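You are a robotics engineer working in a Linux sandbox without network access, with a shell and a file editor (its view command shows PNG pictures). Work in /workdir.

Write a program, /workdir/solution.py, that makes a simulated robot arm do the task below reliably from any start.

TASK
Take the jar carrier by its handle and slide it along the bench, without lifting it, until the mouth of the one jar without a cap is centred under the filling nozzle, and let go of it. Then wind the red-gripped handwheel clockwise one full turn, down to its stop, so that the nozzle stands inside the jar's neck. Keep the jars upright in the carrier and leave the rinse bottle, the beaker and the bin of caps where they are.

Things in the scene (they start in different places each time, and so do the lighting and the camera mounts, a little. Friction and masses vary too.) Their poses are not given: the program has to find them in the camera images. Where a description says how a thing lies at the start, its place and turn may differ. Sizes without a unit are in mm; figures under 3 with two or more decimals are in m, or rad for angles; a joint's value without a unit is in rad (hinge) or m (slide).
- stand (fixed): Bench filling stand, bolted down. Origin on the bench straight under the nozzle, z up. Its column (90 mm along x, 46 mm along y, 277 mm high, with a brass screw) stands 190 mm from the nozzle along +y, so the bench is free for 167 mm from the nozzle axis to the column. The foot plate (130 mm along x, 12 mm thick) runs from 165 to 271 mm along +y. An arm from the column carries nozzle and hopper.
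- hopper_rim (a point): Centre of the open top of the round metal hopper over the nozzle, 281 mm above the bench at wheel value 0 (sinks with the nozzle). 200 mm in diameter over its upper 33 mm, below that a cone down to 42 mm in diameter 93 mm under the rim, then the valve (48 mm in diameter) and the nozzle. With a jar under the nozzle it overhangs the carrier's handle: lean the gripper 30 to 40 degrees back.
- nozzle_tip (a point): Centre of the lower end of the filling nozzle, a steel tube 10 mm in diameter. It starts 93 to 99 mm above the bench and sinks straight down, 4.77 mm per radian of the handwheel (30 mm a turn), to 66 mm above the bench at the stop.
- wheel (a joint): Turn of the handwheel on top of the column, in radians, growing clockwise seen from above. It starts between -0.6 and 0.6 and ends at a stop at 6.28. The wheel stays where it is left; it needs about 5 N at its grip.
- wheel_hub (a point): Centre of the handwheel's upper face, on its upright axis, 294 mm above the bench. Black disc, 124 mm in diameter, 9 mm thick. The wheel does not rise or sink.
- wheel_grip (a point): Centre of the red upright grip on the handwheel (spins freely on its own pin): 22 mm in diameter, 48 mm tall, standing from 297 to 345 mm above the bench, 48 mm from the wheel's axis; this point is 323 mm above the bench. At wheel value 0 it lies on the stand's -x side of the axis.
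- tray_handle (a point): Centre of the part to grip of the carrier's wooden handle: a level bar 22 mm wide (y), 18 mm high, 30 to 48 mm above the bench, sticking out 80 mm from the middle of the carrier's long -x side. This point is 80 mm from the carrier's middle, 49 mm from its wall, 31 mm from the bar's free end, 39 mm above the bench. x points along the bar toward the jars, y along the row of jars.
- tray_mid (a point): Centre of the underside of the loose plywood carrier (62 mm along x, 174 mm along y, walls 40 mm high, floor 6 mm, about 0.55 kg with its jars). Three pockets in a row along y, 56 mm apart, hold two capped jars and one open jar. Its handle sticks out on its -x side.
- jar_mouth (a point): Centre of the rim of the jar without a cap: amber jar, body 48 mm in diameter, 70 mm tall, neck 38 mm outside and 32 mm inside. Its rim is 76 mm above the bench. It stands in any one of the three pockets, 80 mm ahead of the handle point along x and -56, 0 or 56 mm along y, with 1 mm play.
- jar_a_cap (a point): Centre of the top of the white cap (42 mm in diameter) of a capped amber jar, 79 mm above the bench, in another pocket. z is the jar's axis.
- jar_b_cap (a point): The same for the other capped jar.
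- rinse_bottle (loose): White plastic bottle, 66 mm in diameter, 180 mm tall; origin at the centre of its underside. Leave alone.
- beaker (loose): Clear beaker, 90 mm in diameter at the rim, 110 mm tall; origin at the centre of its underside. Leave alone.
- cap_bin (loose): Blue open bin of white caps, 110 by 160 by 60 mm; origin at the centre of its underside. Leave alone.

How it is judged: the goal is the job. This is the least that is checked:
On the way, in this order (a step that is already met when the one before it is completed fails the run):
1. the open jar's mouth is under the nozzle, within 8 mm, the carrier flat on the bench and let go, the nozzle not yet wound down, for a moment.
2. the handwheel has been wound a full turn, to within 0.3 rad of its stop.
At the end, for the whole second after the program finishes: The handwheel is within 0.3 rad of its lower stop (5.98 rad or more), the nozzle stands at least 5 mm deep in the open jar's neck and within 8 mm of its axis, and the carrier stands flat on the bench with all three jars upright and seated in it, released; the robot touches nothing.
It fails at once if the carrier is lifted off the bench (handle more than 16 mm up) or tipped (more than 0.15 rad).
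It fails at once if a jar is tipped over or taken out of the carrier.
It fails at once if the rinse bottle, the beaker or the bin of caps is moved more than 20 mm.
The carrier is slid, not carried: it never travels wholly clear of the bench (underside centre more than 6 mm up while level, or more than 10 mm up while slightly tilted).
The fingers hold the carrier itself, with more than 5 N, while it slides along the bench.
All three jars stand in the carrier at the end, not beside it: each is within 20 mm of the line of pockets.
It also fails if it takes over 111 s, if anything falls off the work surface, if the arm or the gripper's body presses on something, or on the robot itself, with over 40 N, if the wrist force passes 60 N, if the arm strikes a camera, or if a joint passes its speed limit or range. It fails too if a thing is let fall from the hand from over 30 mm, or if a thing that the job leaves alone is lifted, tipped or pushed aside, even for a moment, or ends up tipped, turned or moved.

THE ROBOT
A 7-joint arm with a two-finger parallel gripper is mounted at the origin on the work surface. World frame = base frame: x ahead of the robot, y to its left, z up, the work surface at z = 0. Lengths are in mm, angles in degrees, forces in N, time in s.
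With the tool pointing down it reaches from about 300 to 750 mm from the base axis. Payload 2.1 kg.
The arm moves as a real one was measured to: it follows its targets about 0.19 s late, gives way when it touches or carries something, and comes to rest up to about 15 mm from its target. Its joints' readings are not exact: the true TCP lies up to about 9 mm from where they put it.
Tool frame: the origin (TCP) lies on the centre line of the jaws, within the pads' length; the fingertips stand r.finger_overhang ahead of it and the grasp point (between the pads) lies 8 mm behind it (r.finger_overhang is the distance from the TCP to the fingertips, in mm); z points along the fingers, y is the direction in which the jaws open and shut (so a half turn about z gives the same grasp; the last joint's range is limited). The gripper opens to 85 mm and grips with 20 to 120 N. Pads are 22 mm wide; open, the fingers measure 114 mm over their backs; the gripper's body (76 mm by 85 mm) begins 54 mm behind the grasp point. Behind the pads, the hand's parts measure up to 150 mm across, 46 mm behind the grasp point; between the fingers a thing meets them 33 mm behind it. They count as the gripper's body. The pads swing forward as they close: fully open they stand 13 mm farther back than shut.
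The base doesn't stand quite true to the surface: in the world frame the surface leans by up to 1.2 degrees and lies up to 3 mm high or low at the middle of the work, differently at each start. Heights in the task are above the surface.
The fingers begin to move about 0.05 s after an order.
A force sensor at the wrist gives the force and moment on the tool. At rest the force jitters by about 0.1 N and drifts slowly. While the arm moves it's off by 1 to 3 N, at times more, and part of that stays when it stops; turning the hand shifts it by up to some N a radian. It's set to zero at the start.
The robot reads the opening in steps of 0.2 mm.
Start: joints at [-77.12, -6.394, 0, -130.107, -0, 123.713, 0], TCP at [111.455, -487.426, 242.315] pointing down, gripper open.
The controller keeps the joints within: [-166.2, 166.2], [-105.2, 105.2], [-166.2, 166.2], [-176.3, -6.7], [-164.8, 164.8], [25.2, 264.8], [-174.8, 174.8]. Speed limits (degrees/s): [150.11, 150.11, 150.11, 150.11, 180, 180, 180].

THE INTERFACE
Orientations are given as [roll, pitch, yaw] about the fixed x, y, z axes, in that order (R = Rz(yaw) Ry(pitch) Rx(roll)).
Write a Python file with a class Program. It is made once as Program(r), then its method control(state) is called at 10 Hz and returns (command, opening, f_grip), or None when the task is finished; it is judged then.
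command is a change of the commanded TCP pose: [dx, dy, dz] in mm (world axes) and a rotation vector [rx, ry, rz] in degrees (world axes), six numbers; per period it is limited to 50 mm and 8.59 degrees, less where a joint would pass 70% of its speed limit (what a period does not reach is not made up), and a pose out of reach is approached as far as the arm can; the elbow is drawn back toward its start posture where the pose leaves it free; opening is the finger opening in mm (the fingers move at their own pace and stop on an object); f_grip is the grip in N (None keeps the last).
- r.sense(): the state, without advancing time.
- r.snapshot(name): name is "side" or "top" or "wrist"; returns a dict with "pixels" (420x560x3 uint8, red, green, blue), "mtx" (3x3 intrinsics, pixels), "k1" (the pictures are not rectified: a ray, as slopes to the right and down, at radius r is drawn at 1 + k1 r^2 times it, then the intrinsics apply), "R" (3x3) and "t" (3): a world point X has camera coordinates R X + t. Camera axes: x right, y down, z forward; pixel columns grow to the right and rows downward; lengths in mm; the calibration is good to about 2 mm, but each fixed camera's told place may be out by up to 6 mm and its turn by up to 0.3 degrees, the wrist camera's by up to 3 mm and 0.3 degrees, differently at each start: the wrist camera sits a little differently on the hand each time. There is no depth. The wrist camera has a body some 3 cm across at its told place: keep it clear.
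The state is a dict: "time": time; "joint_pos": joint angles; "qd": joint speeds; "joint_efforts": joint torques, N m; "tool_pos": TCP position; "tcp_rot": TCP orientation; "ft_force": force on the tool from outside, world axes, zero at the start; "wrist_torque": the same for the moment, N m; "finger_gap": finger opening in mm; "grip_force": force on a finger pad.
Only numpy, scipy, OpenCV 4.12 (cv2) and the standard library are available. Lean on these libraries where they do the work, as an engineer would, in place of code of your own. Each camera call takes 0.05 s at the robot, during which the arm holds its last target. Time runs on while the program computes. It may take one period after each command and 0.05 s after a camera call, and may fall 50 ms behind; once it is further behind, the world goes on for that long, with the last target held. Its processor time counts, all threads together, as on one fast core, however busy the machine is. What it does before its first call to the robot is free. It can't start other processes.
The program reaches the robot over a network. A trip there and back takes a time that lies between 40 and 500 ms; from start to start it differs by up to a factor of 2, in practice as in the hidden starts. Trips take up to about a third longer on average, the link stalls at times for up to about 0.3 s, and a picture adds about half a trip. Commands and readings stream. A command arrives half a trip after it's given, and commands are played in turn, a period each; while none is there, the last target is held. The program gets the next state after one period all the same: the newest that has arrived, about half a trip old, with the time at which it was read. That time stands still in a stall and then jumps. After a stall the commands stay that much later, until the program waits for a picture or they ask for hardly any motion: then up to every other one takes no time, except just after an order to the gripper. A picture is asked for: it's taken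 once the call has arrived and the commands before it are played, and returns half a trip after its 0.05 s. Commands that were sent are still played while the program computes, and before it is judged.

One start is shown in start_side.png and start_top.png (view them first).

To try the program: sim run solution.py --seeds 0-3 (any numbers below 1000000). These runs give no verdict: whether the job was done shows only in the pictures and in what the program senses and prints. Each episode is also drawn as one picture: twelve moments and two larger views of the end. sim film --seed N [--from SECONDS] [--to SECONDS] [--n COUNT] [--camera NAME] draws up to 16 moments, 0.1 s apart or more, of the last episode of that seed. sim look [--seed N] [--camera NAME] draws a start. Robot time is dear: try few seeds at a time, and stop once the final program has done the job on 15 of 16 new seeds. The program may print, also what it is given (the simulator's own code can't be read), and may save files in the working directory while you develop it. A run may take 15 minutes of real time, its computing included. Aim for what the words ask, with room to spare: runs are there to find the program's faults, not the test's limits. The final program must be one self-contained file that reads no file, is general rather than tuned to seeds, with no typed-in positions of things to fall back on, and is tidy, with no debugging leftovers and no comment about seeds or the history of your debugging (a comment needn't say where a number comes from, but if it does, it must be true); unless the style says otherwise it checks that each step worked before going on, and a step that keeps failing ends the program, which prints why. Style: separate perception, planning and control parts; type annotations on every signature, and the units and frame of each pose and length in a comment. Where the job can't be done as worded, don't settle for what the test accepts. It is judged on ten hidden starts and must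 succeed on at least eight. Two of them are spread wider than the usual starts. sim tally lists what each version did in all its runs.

View /workdir/start_side.png

View /workdir/start_top.png

```bash
cd /workdir; ls -la; sim --help; sim run --help; sim look --help; sim film --help; nproc; python3 -V
```

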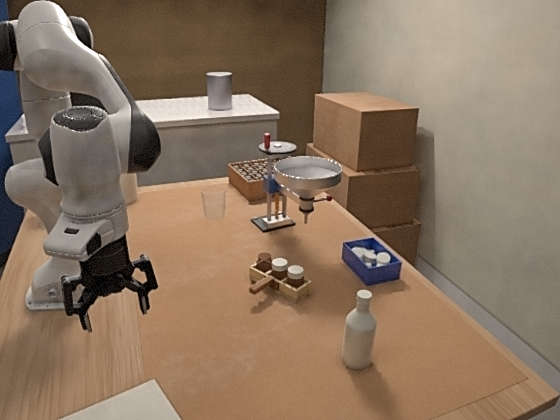

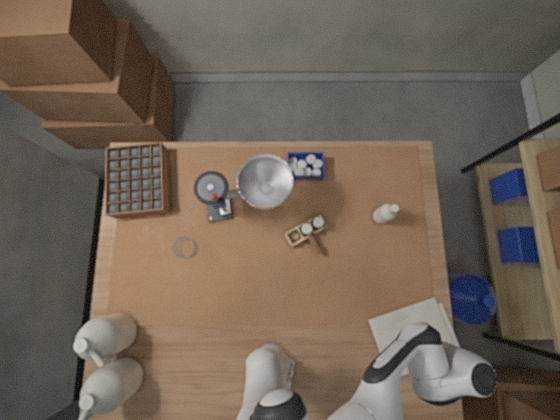

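```text
total 684
drwxr-xr-x  3 agent agent   4096 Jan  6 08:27 .
drwxr-xr-x 23 root  root    4096 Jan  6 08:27 ..
drwxr-xr-x  2 agent agent   4096 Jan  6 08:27 pics
-rw-r--r--  1 agent agent 335917 Jan  1  1970 start_side.png
-rw-r--r--  1 agent agent 347557 Jan  1  1970 start_top.png
usage: sim [-h] {run,look,film,tally} ...

positional arguments:
  {run,look,film,tally}

options:
  -h, --help            show this help message and exit
usage: sim run [-h] [--seeds SEEDS] [--film] program

positional arguments:
  program

options:
  -h, --help     show this help message and exit
  --seeds SEEDS
  --film
usage: sim look [-h] [--seed SEED] [--camera CAMERA]

options:
  -h, --help       show this help message and exit
  --seed SEED
  --camera CAMERA
usage: sim film [-h] [--seed SEED] [--from START] [--to STOP] [--n N]
                [--camera CAMERA]

options:
  -h, --help       show this help message and exit
  --seed SEED
  --from START
  --to STOP
  --n N
  --camera CAMERA
4
Python 3.13.15
```

```bash
cd /workdir; sim look --seed 1; sim look --seed 2 --camera top; sim look --seed 2 --camera wrist; ls -la pics; sim tally; python3 -c "import matplotlib; print('mpl')"; pip list 2>/dev/null
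```

```text
picture: /workdir/pics/look_1.png
picture: /workdir/pics/look_2.png
picture: /workdir/pics/look_3.png
total 932
drwxr-xr-x 2 agent agent   4096 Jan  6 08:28 .
drwxr-xr-x 3 agent agent   4096 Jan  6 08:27 ..
-rw-r--r-- 1 agent agent 329013 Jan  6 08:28 look_1.png
-rw-r--r-- 1 agent agent 350147 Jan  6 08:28 look_2.png
-rw-r--r-- 1 agent agent 259467 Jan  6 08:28 look_3.png
no runs yet
Traceback (most recent call last):
  File "<string>", line 1, in <module>
    import matplotlib; print('mpl')
    ^^^^^^^^^^^^^^^^^
ModuleNotFoundError: No module named 'matplotlib'
```

View /workdir/pics/look_1.png

View /workdir/pics/look_2.png

View /workdir/pics/look_3.png

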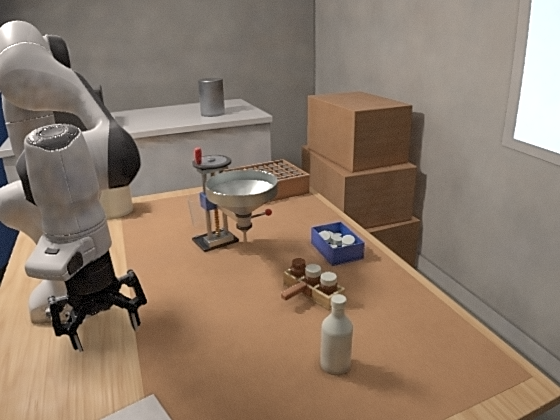

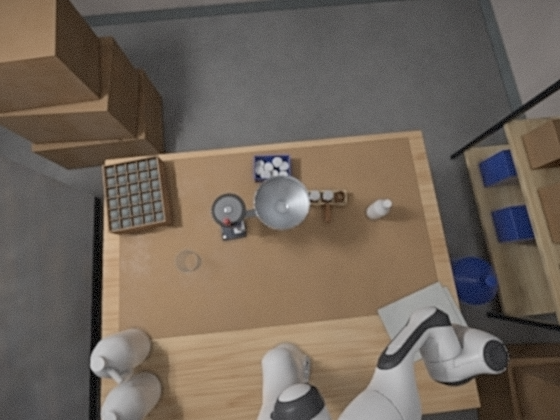

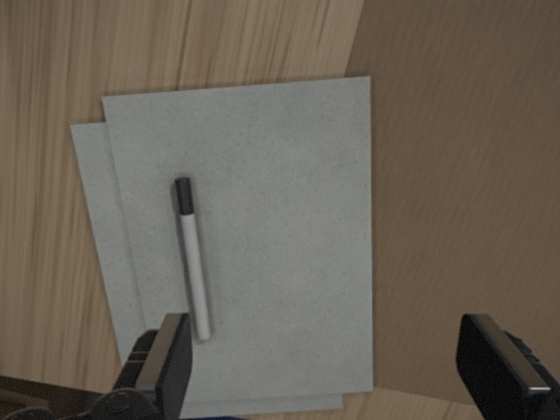

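```bash
cd /workdir; mkdir -p data dev; cat > dev/grab.py <<'E'
import numpy as np, pickle, os, time
class Program:
    def __init__(s, r):
        s.r=r
    def control(s, st):
        d={n:s.r.snapshot(n) for n in ("side","top","wrist")}
        d['state']=st
        np.set_printoptions(precision=3,suppress=True)
        print(st, s.r.finger_overhang, [a for a in dir(s.r) if not a.startswith('_')])
        for n in ("side","top","wrist"):
            c=d[n]; print(n,list(c.keys()),np.array(c['mtx']).ravel(),c['k1'],np.array(c['R']).ravel(),-np.array(c['R']).T@c['t'])
        print(s.r.sense()['time'])
        k=int(np.asarray(d['top']['pixels']).sum())
        pickle.dump(d,open(f'/workdir/data/start_{time.time():.2f}.pkl','wb'))
        return None
E
sim run dev/grab.py --seeds 0-3; ls data
```

```text
seed 0: ran (3.69 s)
  peaks (forces smoothed over 0.04 s; joint_speed as a share of its limit): {'wrist_N': 0.04, 'joint_speed': 0.0}
  printed:
    {'time': 0.0, 'joint_pos': array([ -77.12 ,   -6.287,    0.   , -130.134,    0.   ,  123.722,
              0.   ]), 'qd': array([-0.197, -0.126, -0.173, -0.054,  0.093,  0.318,  0.069]), 'joint_efforts': array([ -0.103, -26.661,  -0.173,  23.236,   0.666,   2.484,   0.079]), 'tool_pos': array([ 111.385, -487.111,  241.185]), 'tcp_rot': array([180.   ,   0.125, -77.12 ]), 'ft_force': array([0., 0., 0.]), 'wrist_torque': array([-0.002, -0.001, -0.003]), 'grip_force': 0.0, 'finger_gap': 85.491} 11.0 ['PlanningError', 'finger_overhang', 'sense', 'snapshot']
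    side ['pixels', 'mtx', 'k1', 'R', 't'] [438.031   0.    280.717   0.    438.031 205.596   0.      0.      1.   ] -0.13887055690001376 [ 0.937 -0.35   0.004 -0.131 -0.361 -0.923  0.324  0.865 -0.384] [  193.606 -1118.181   678.337]
    top ['pixels', 'mtx', 'k1', 'R', 't'] [304.312   0.    280.218   0.    304.312 208.151   0.      0.      1.   ] -0.009425192735249714 [-0.025 -1.    -0.013 -0.977  0.027 -0.21   0.211  0.008 -0.978] [ 355.569  -47.936 1316.364]
    wrist ['pixels', 'mtx', 'k1', 'R', 't'] [467.866   0.    275.444   0.    467.866 214.786   0.      0.      1.   ] 0.011271719108159875 [ 0.975  0.223  0.     0.211 -0.923  0.321  0.072 -0.313 -0.947] [  78.977 -408.689  372.976]
    2.075
seed 1: ran (2.82 s)
  peaks (forces smoothed over 0.04 s; joint_speed as a share of its limit): {'wrist_N': 0.07, 'joint_speed': 0.0}
  printed:
    {'time': 0.0, 'joint_pos': array([ -77.12 ,   -6.289,    0.   , -130.135,    0.   ,  123.723,
             -0.   ]), 'qd': array([-0.178,  0.008,  0.219,  0.173,  0.118,  0.131,  0.032]), 'joint_efforts': array([  0.405, -26.819,   0.406,  23.225,   0.716,   2.486,   0.078]), 'tool_pos': array([ 111.385, -487.111,  241.19 ]), 'tcp_rot': array([-180.   ,    0.123,  -77.12 ]), 'ft_force': array([0., 0., 0.]), 'wrist_torque': array([ 0.003, -0.008,  0.002]), 'grip_force': 0.0, 'finger_gap': 85.491} 11.0 ['PlanningError', 'finger_overhang', 'sense', 'snapshot']
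    side ['pixels', 'mtx', 'k1', 'R', 't'] [438.031   0.    280.717   0.    438.031 205.596   0.      0.      1.   ] -0.13887055690001376 [ 0.931 -0.363 -0.04  -0.184 -0.371 -0.91   0.315  0.855 -0.412] [  204.632 -1095.461   709.564]
    top ['pixels', 'mtx', 'k1', 'R', 't'] [304.312   0.    280.218   0.    304.312 208.151   0.      0.      1.   ] -0.009425192735249714 [-0.04  -0.999 -0.008 -0.978  0.041 -0.202  0.203 -0.    -0.979] [ 359.755  -21.244 1338.682]
    wrist ['pixels', 'mtx', 'k1', 'R', 't'] [467.866   0.    275.444   0.    467.866 214.786   0.      0.      1.   ] 0.011271719108159875 [ 0.975  0.223  0.     0.211 -0.923  0.321  0.072 -0.313 -0.947] [  78.977 -408.686  372.98 ]
    1.3667
seed 2: ran (2.6 s)
  peaks (forces smoothed over 0.04 s; joint_speed as a share of its limit): {'wrist_N': 0.06, 'joint_speed': 0.0}
  printed:
    {'time': 0.0, 'joint_pos': array([ -77.12 ,   -6.287,    0.   , -130.134,   -0.   ,  123.723,
              0.   ]), 'qd': array([ 0.13 ,  0.089,  0.116, -0.149,  0.089,  0.034,  0.01 ]), 'joint_efforts': array([ -0.222, -26.609,  -0.357,  23.25 ,   0.68 ,   2.492,   0.021]), 'tool_pos': array([ 111.39 , -487.115,  241.182]), 'tcp_rot': array([180.   ,   0.124, -77.119]), 'ft_force': array([0., 0., 0.]), 'wrist_torque': array([ 0.001,  0.004, -0.002]), 'grip_force': 0.0, 'finger_gap': 85.491} 11.0 ['PlanningError', 'finger_overhang', 'sense', 'snapshot']
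    side ['pixels', 'mtx', 'k1', 'R', 't'] [438.031   0.    280.717   0.    438.031 205.596   0.      0.      1.   ] -0.13887055690001376 [ 0.931 -0.364  0.01  -0.14  -0.384 -0.913  0.336  0.849 -0.408] [  186.701 -1102.226   706.935]
    top ['pixels', 'mtx', 'k1', 'R', 't'] [304.312   0.    280.218   0.    304.312 208.151   0.      0.      1.   ] -0.009425192735249714 [-0.103 -0.995 -0.012 -0.971  0.103 -0.218  0.218 -0.011 -0.976] [ 344.324  -24.341 1338.839]
    wrist ['pixels', 'mtx', 'k1', 'R', 't'] [467.866   0.    275.444   0.    467.866 214.786   0.      0.      1.   ] 0.011271719108159875 [ 0.975  0.223  0.     0.211 -0.923  0.321  0.072 -0.313 -0.947] [  78.975 -408.687  372.966]
    1.15
seed 3: ran (2.65 s)
  peaks (forces smoothed over 0.04 s; joint_speed as a share of its limit): {'wrist_N': 0.07, 'joint_speed': 0.0}
  printed:
    {'time': 0.0, 'joint_pos': array([ -77.12 ,   -6.289,    0.002, -130.135,    0.001,  123.723,
              0.   ]), 'qd': array([ 0.016,  0.109, -0.026, -0.122, -0.002, -0.101,  0.049]), 'joint_efforts': array([ -0.538, -26.88 ,  -0.736,  23.096,   0.669,   2.499,   0.091]), 'tool_pos': array([ 111.399, -487.108,  241.193]), 'tcp_rot': array([-180.   ,    0.123,  -77.119]), 'ft_force': array([0., 0., 0.]), 'wrist_torque': array([-0.002, -0.003, -0.005]), 'grip_force': 0.0, 'finger_gap': 85.491} 11.0 ['PlanningError', 'finger_overhang', 'sense', 'snapshot']
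    side ['pixels', 'mtx', 'k1', 'R', 't'] [438.031   0.    280.717   0.    438.031 205.596   0.      0.      1.   ] -0.13887055690001376 [ 0.932 -0.362  0.028 -0.115 -0.366 -0.924  0.344  0.858 -0.383] [  159.425 -1090.621   671.469]
    top ['pixels', 'mtx', 'k1', 'R', 't'] [304.312   0.    280.218   0.    304.312 208.151   0.      0.      1.   ] -0.009425192735249714 [ 0.023 -1.    -0.011 -0.979 -0.02  -0.204  0.204  0.016 -0.979] [ 335.515  -30.253 1333.924]
    wrist ['pixels', 'mtx', 'k1', 'R', 't'] [467.866   0.    275.444   0.    467.866 214.786   0.      0.      1.   ] 0.011271719108159875 [ 0.975  0.223  0.     0.211 -0.923  0.321  0.072 -0.313 -0.947] [  78.987 -408.681  372.982]
    1.225
4 run
start_1799224154.07.pkl
start_1799224154.35.pkl
start_1799224154.47.pkl
start_1799224155.07.pkl
```

```bash
cd /workdir; mkdir -p looks; for s in $(seq 0 23); do for c in top side; do p=$(sim look --seed $s --camera $c | awk '{print $2}'); mv $p looks/${c}_$s.png; done; done
python3 - <<'E'
import cv2,numpy as np
ims=[cv2.resize(cv2.imread(f'looks/top_{s}.png')[110:330,130:450],None,fx=1.5,fy=1.5,interpolation=cv2.INTER_CUBIC) for s in range(24)]
for k in range(2):
  cv2.imwrite(f'pics/m{k}.png',np.vstack([np.hstack(ims[12*k+3*i:12*k+3*i+3]) for i in range(4)]))
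ims=[cv2.resize(cv2.imread(f'looks/side_{s}.png')[110:400,150:450],None,fx=1.3,fy=1.3,interpolation=cv2.INTER_CUBIC) for s in range(12)]
cv2.imwrite(f'pics/m2.png',np.vstack([np.hstack(ims[4*i:4*i+4]) for i in range(3)]))
E
```

View /workdir/pics/m0.png

View /workdir/pics/m1.png

View /workdir/pics/m2.png

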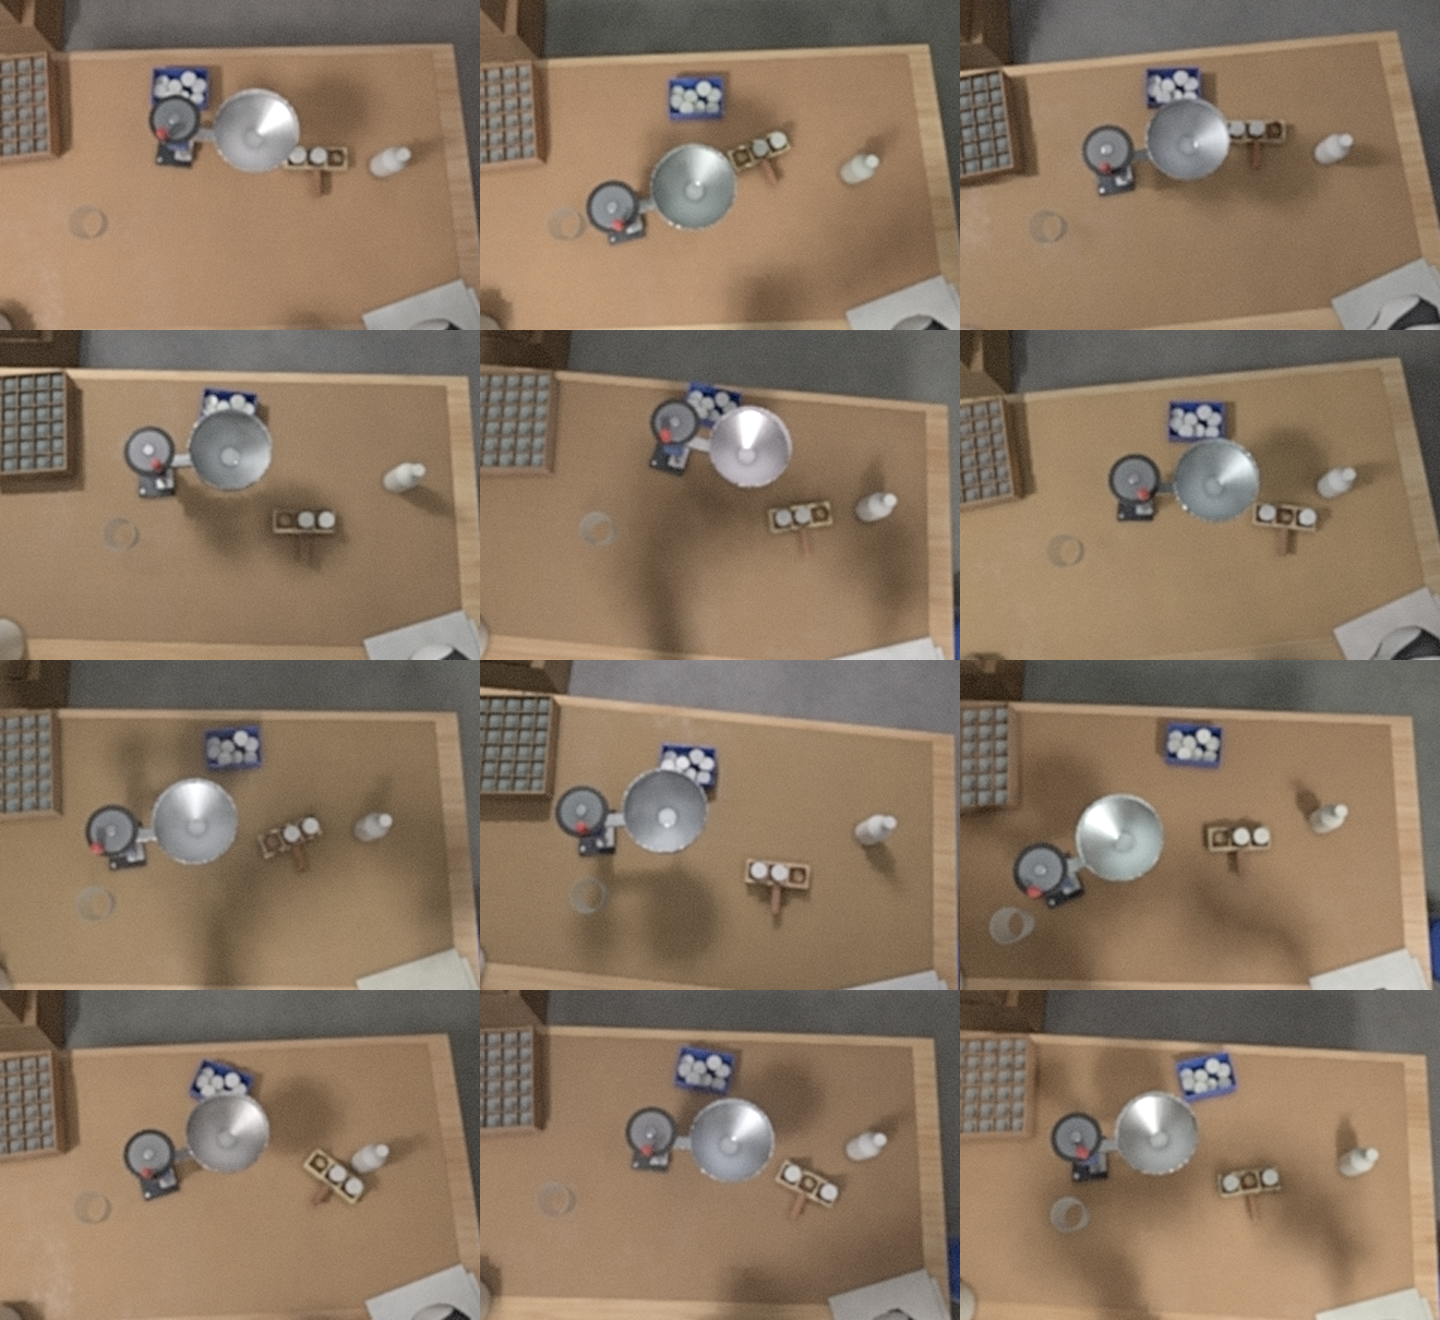

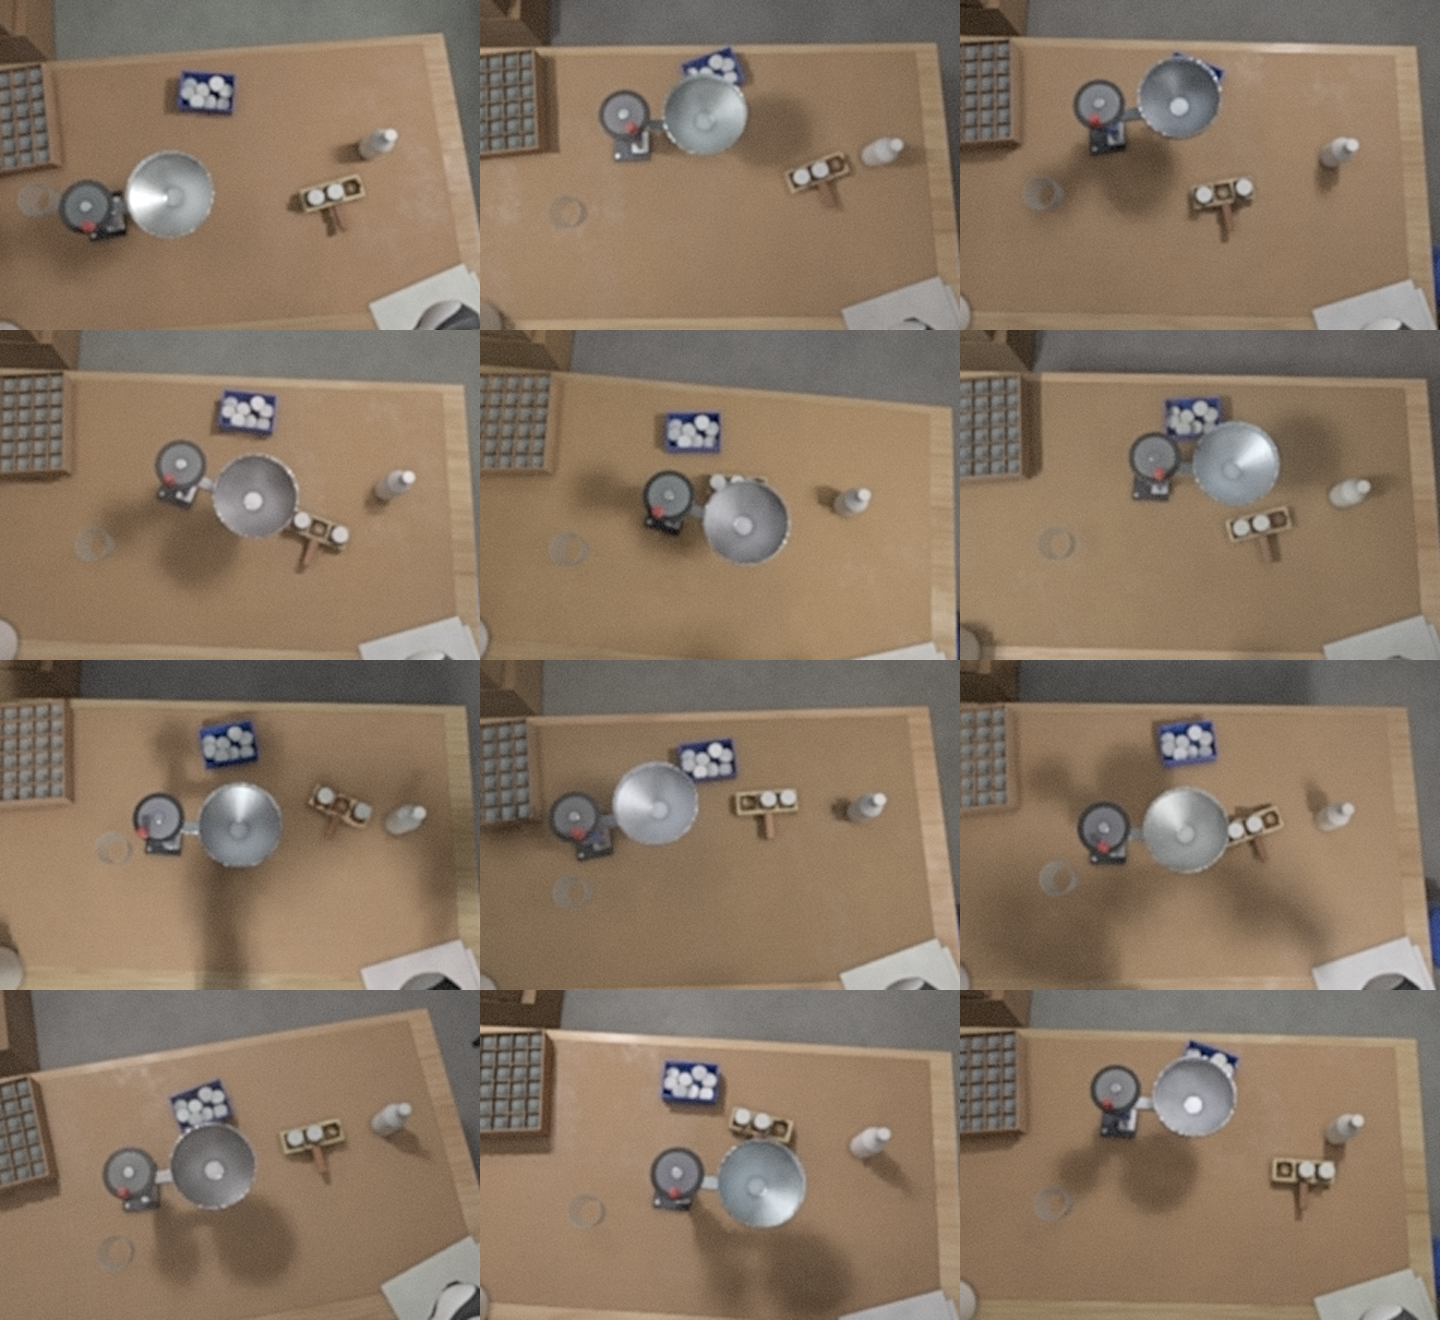

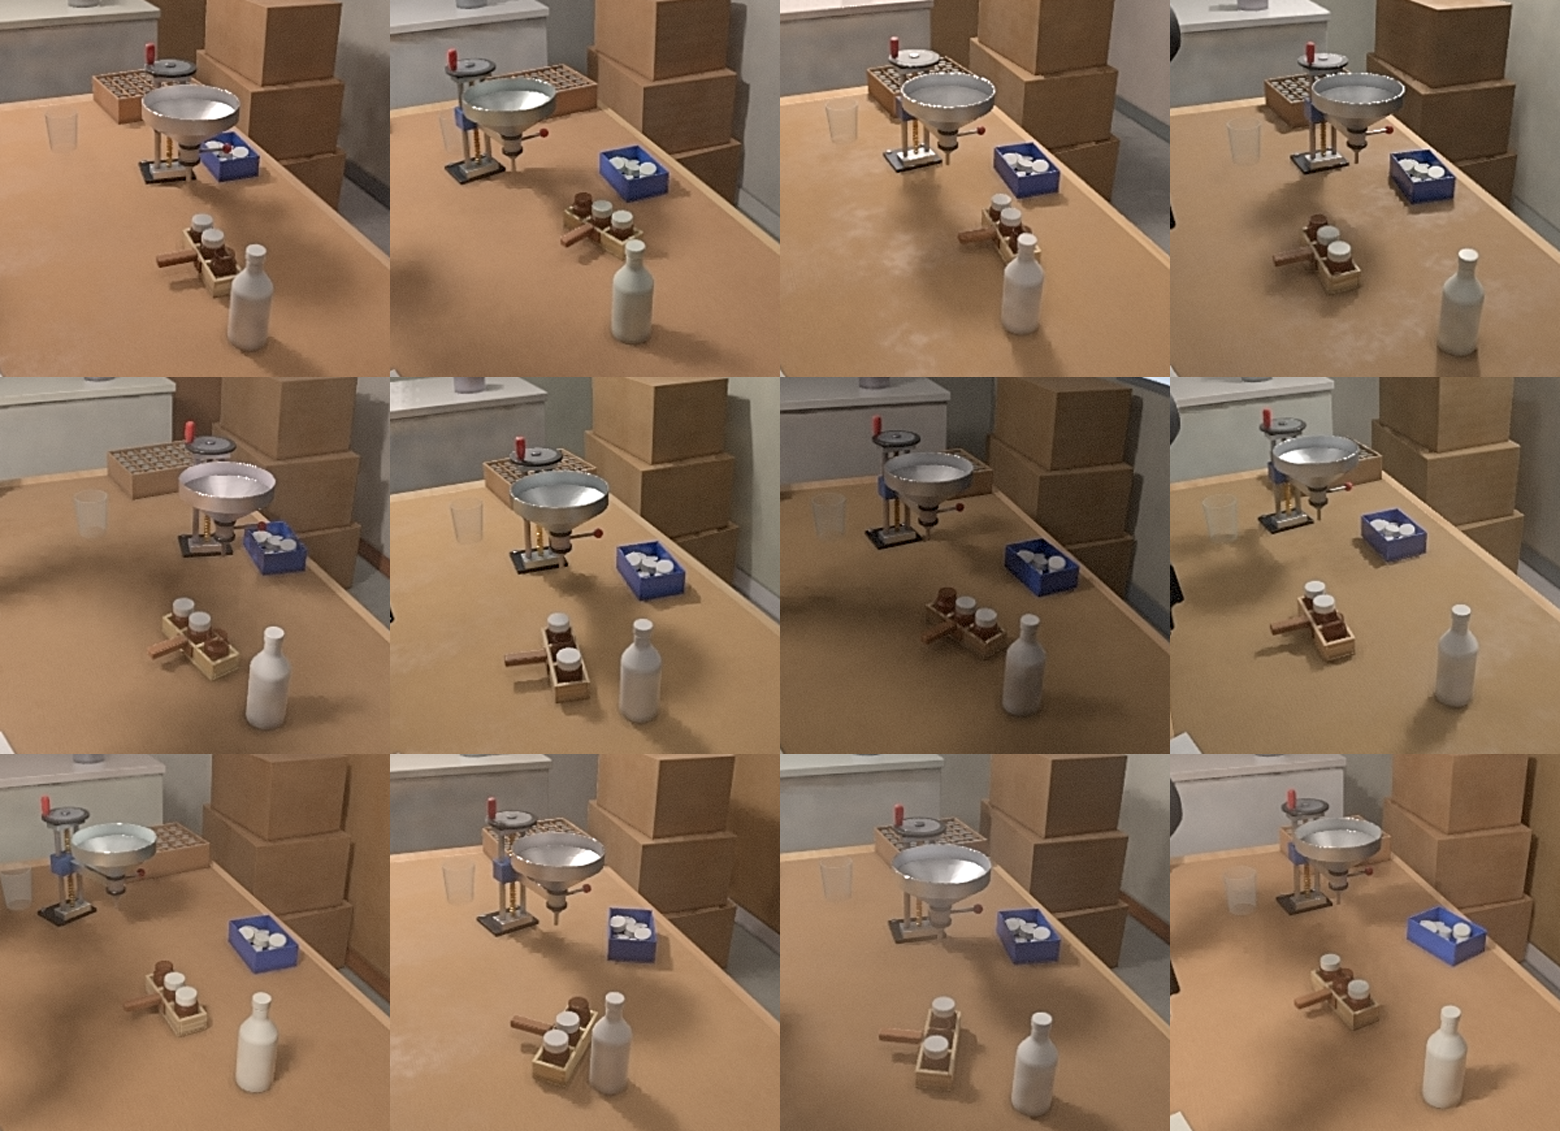

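```bash
cd /workdir; for s in $(seq 24 71); do for c in top side; do p=$(sim look --seed $s --camera $c | awk '{print $2}'); mv $p looks/${c}_$s.png; done; done
python3 - <<'E'
import cv2,numpy as np
ims=[]
for s in (16,22):
  ims.append(np.hstack([cv2.resize(cv2.imread(f'looks/top_{s}.png')[130:300,200:400],(706,600),interpolation=cv2.INTER_CUBIC),cv2.resize(cv2.imread(f'looks/side_{s}.png')[130:380,180:430],(600,600),interpolation=cv2.INTER_CUBIC)]))
cv2.imwrite('pics/m0.png',np.vstack(ims))
ims=[cv2.putText(cv2.imread(f'looks/top_{s}.png')[125:305,150:420].copy(),str(s),(5,170),0,.6,(0,0,0),2) for s in range(24,72)]
cv2.imwrite(f'pics/m1.png',np.vstack([np.hstack(ims[6*i:6*i+6]) for i in range(8)]))
E
```

View /workdir/pics/m0.png

View /workdir/pics/m1.png

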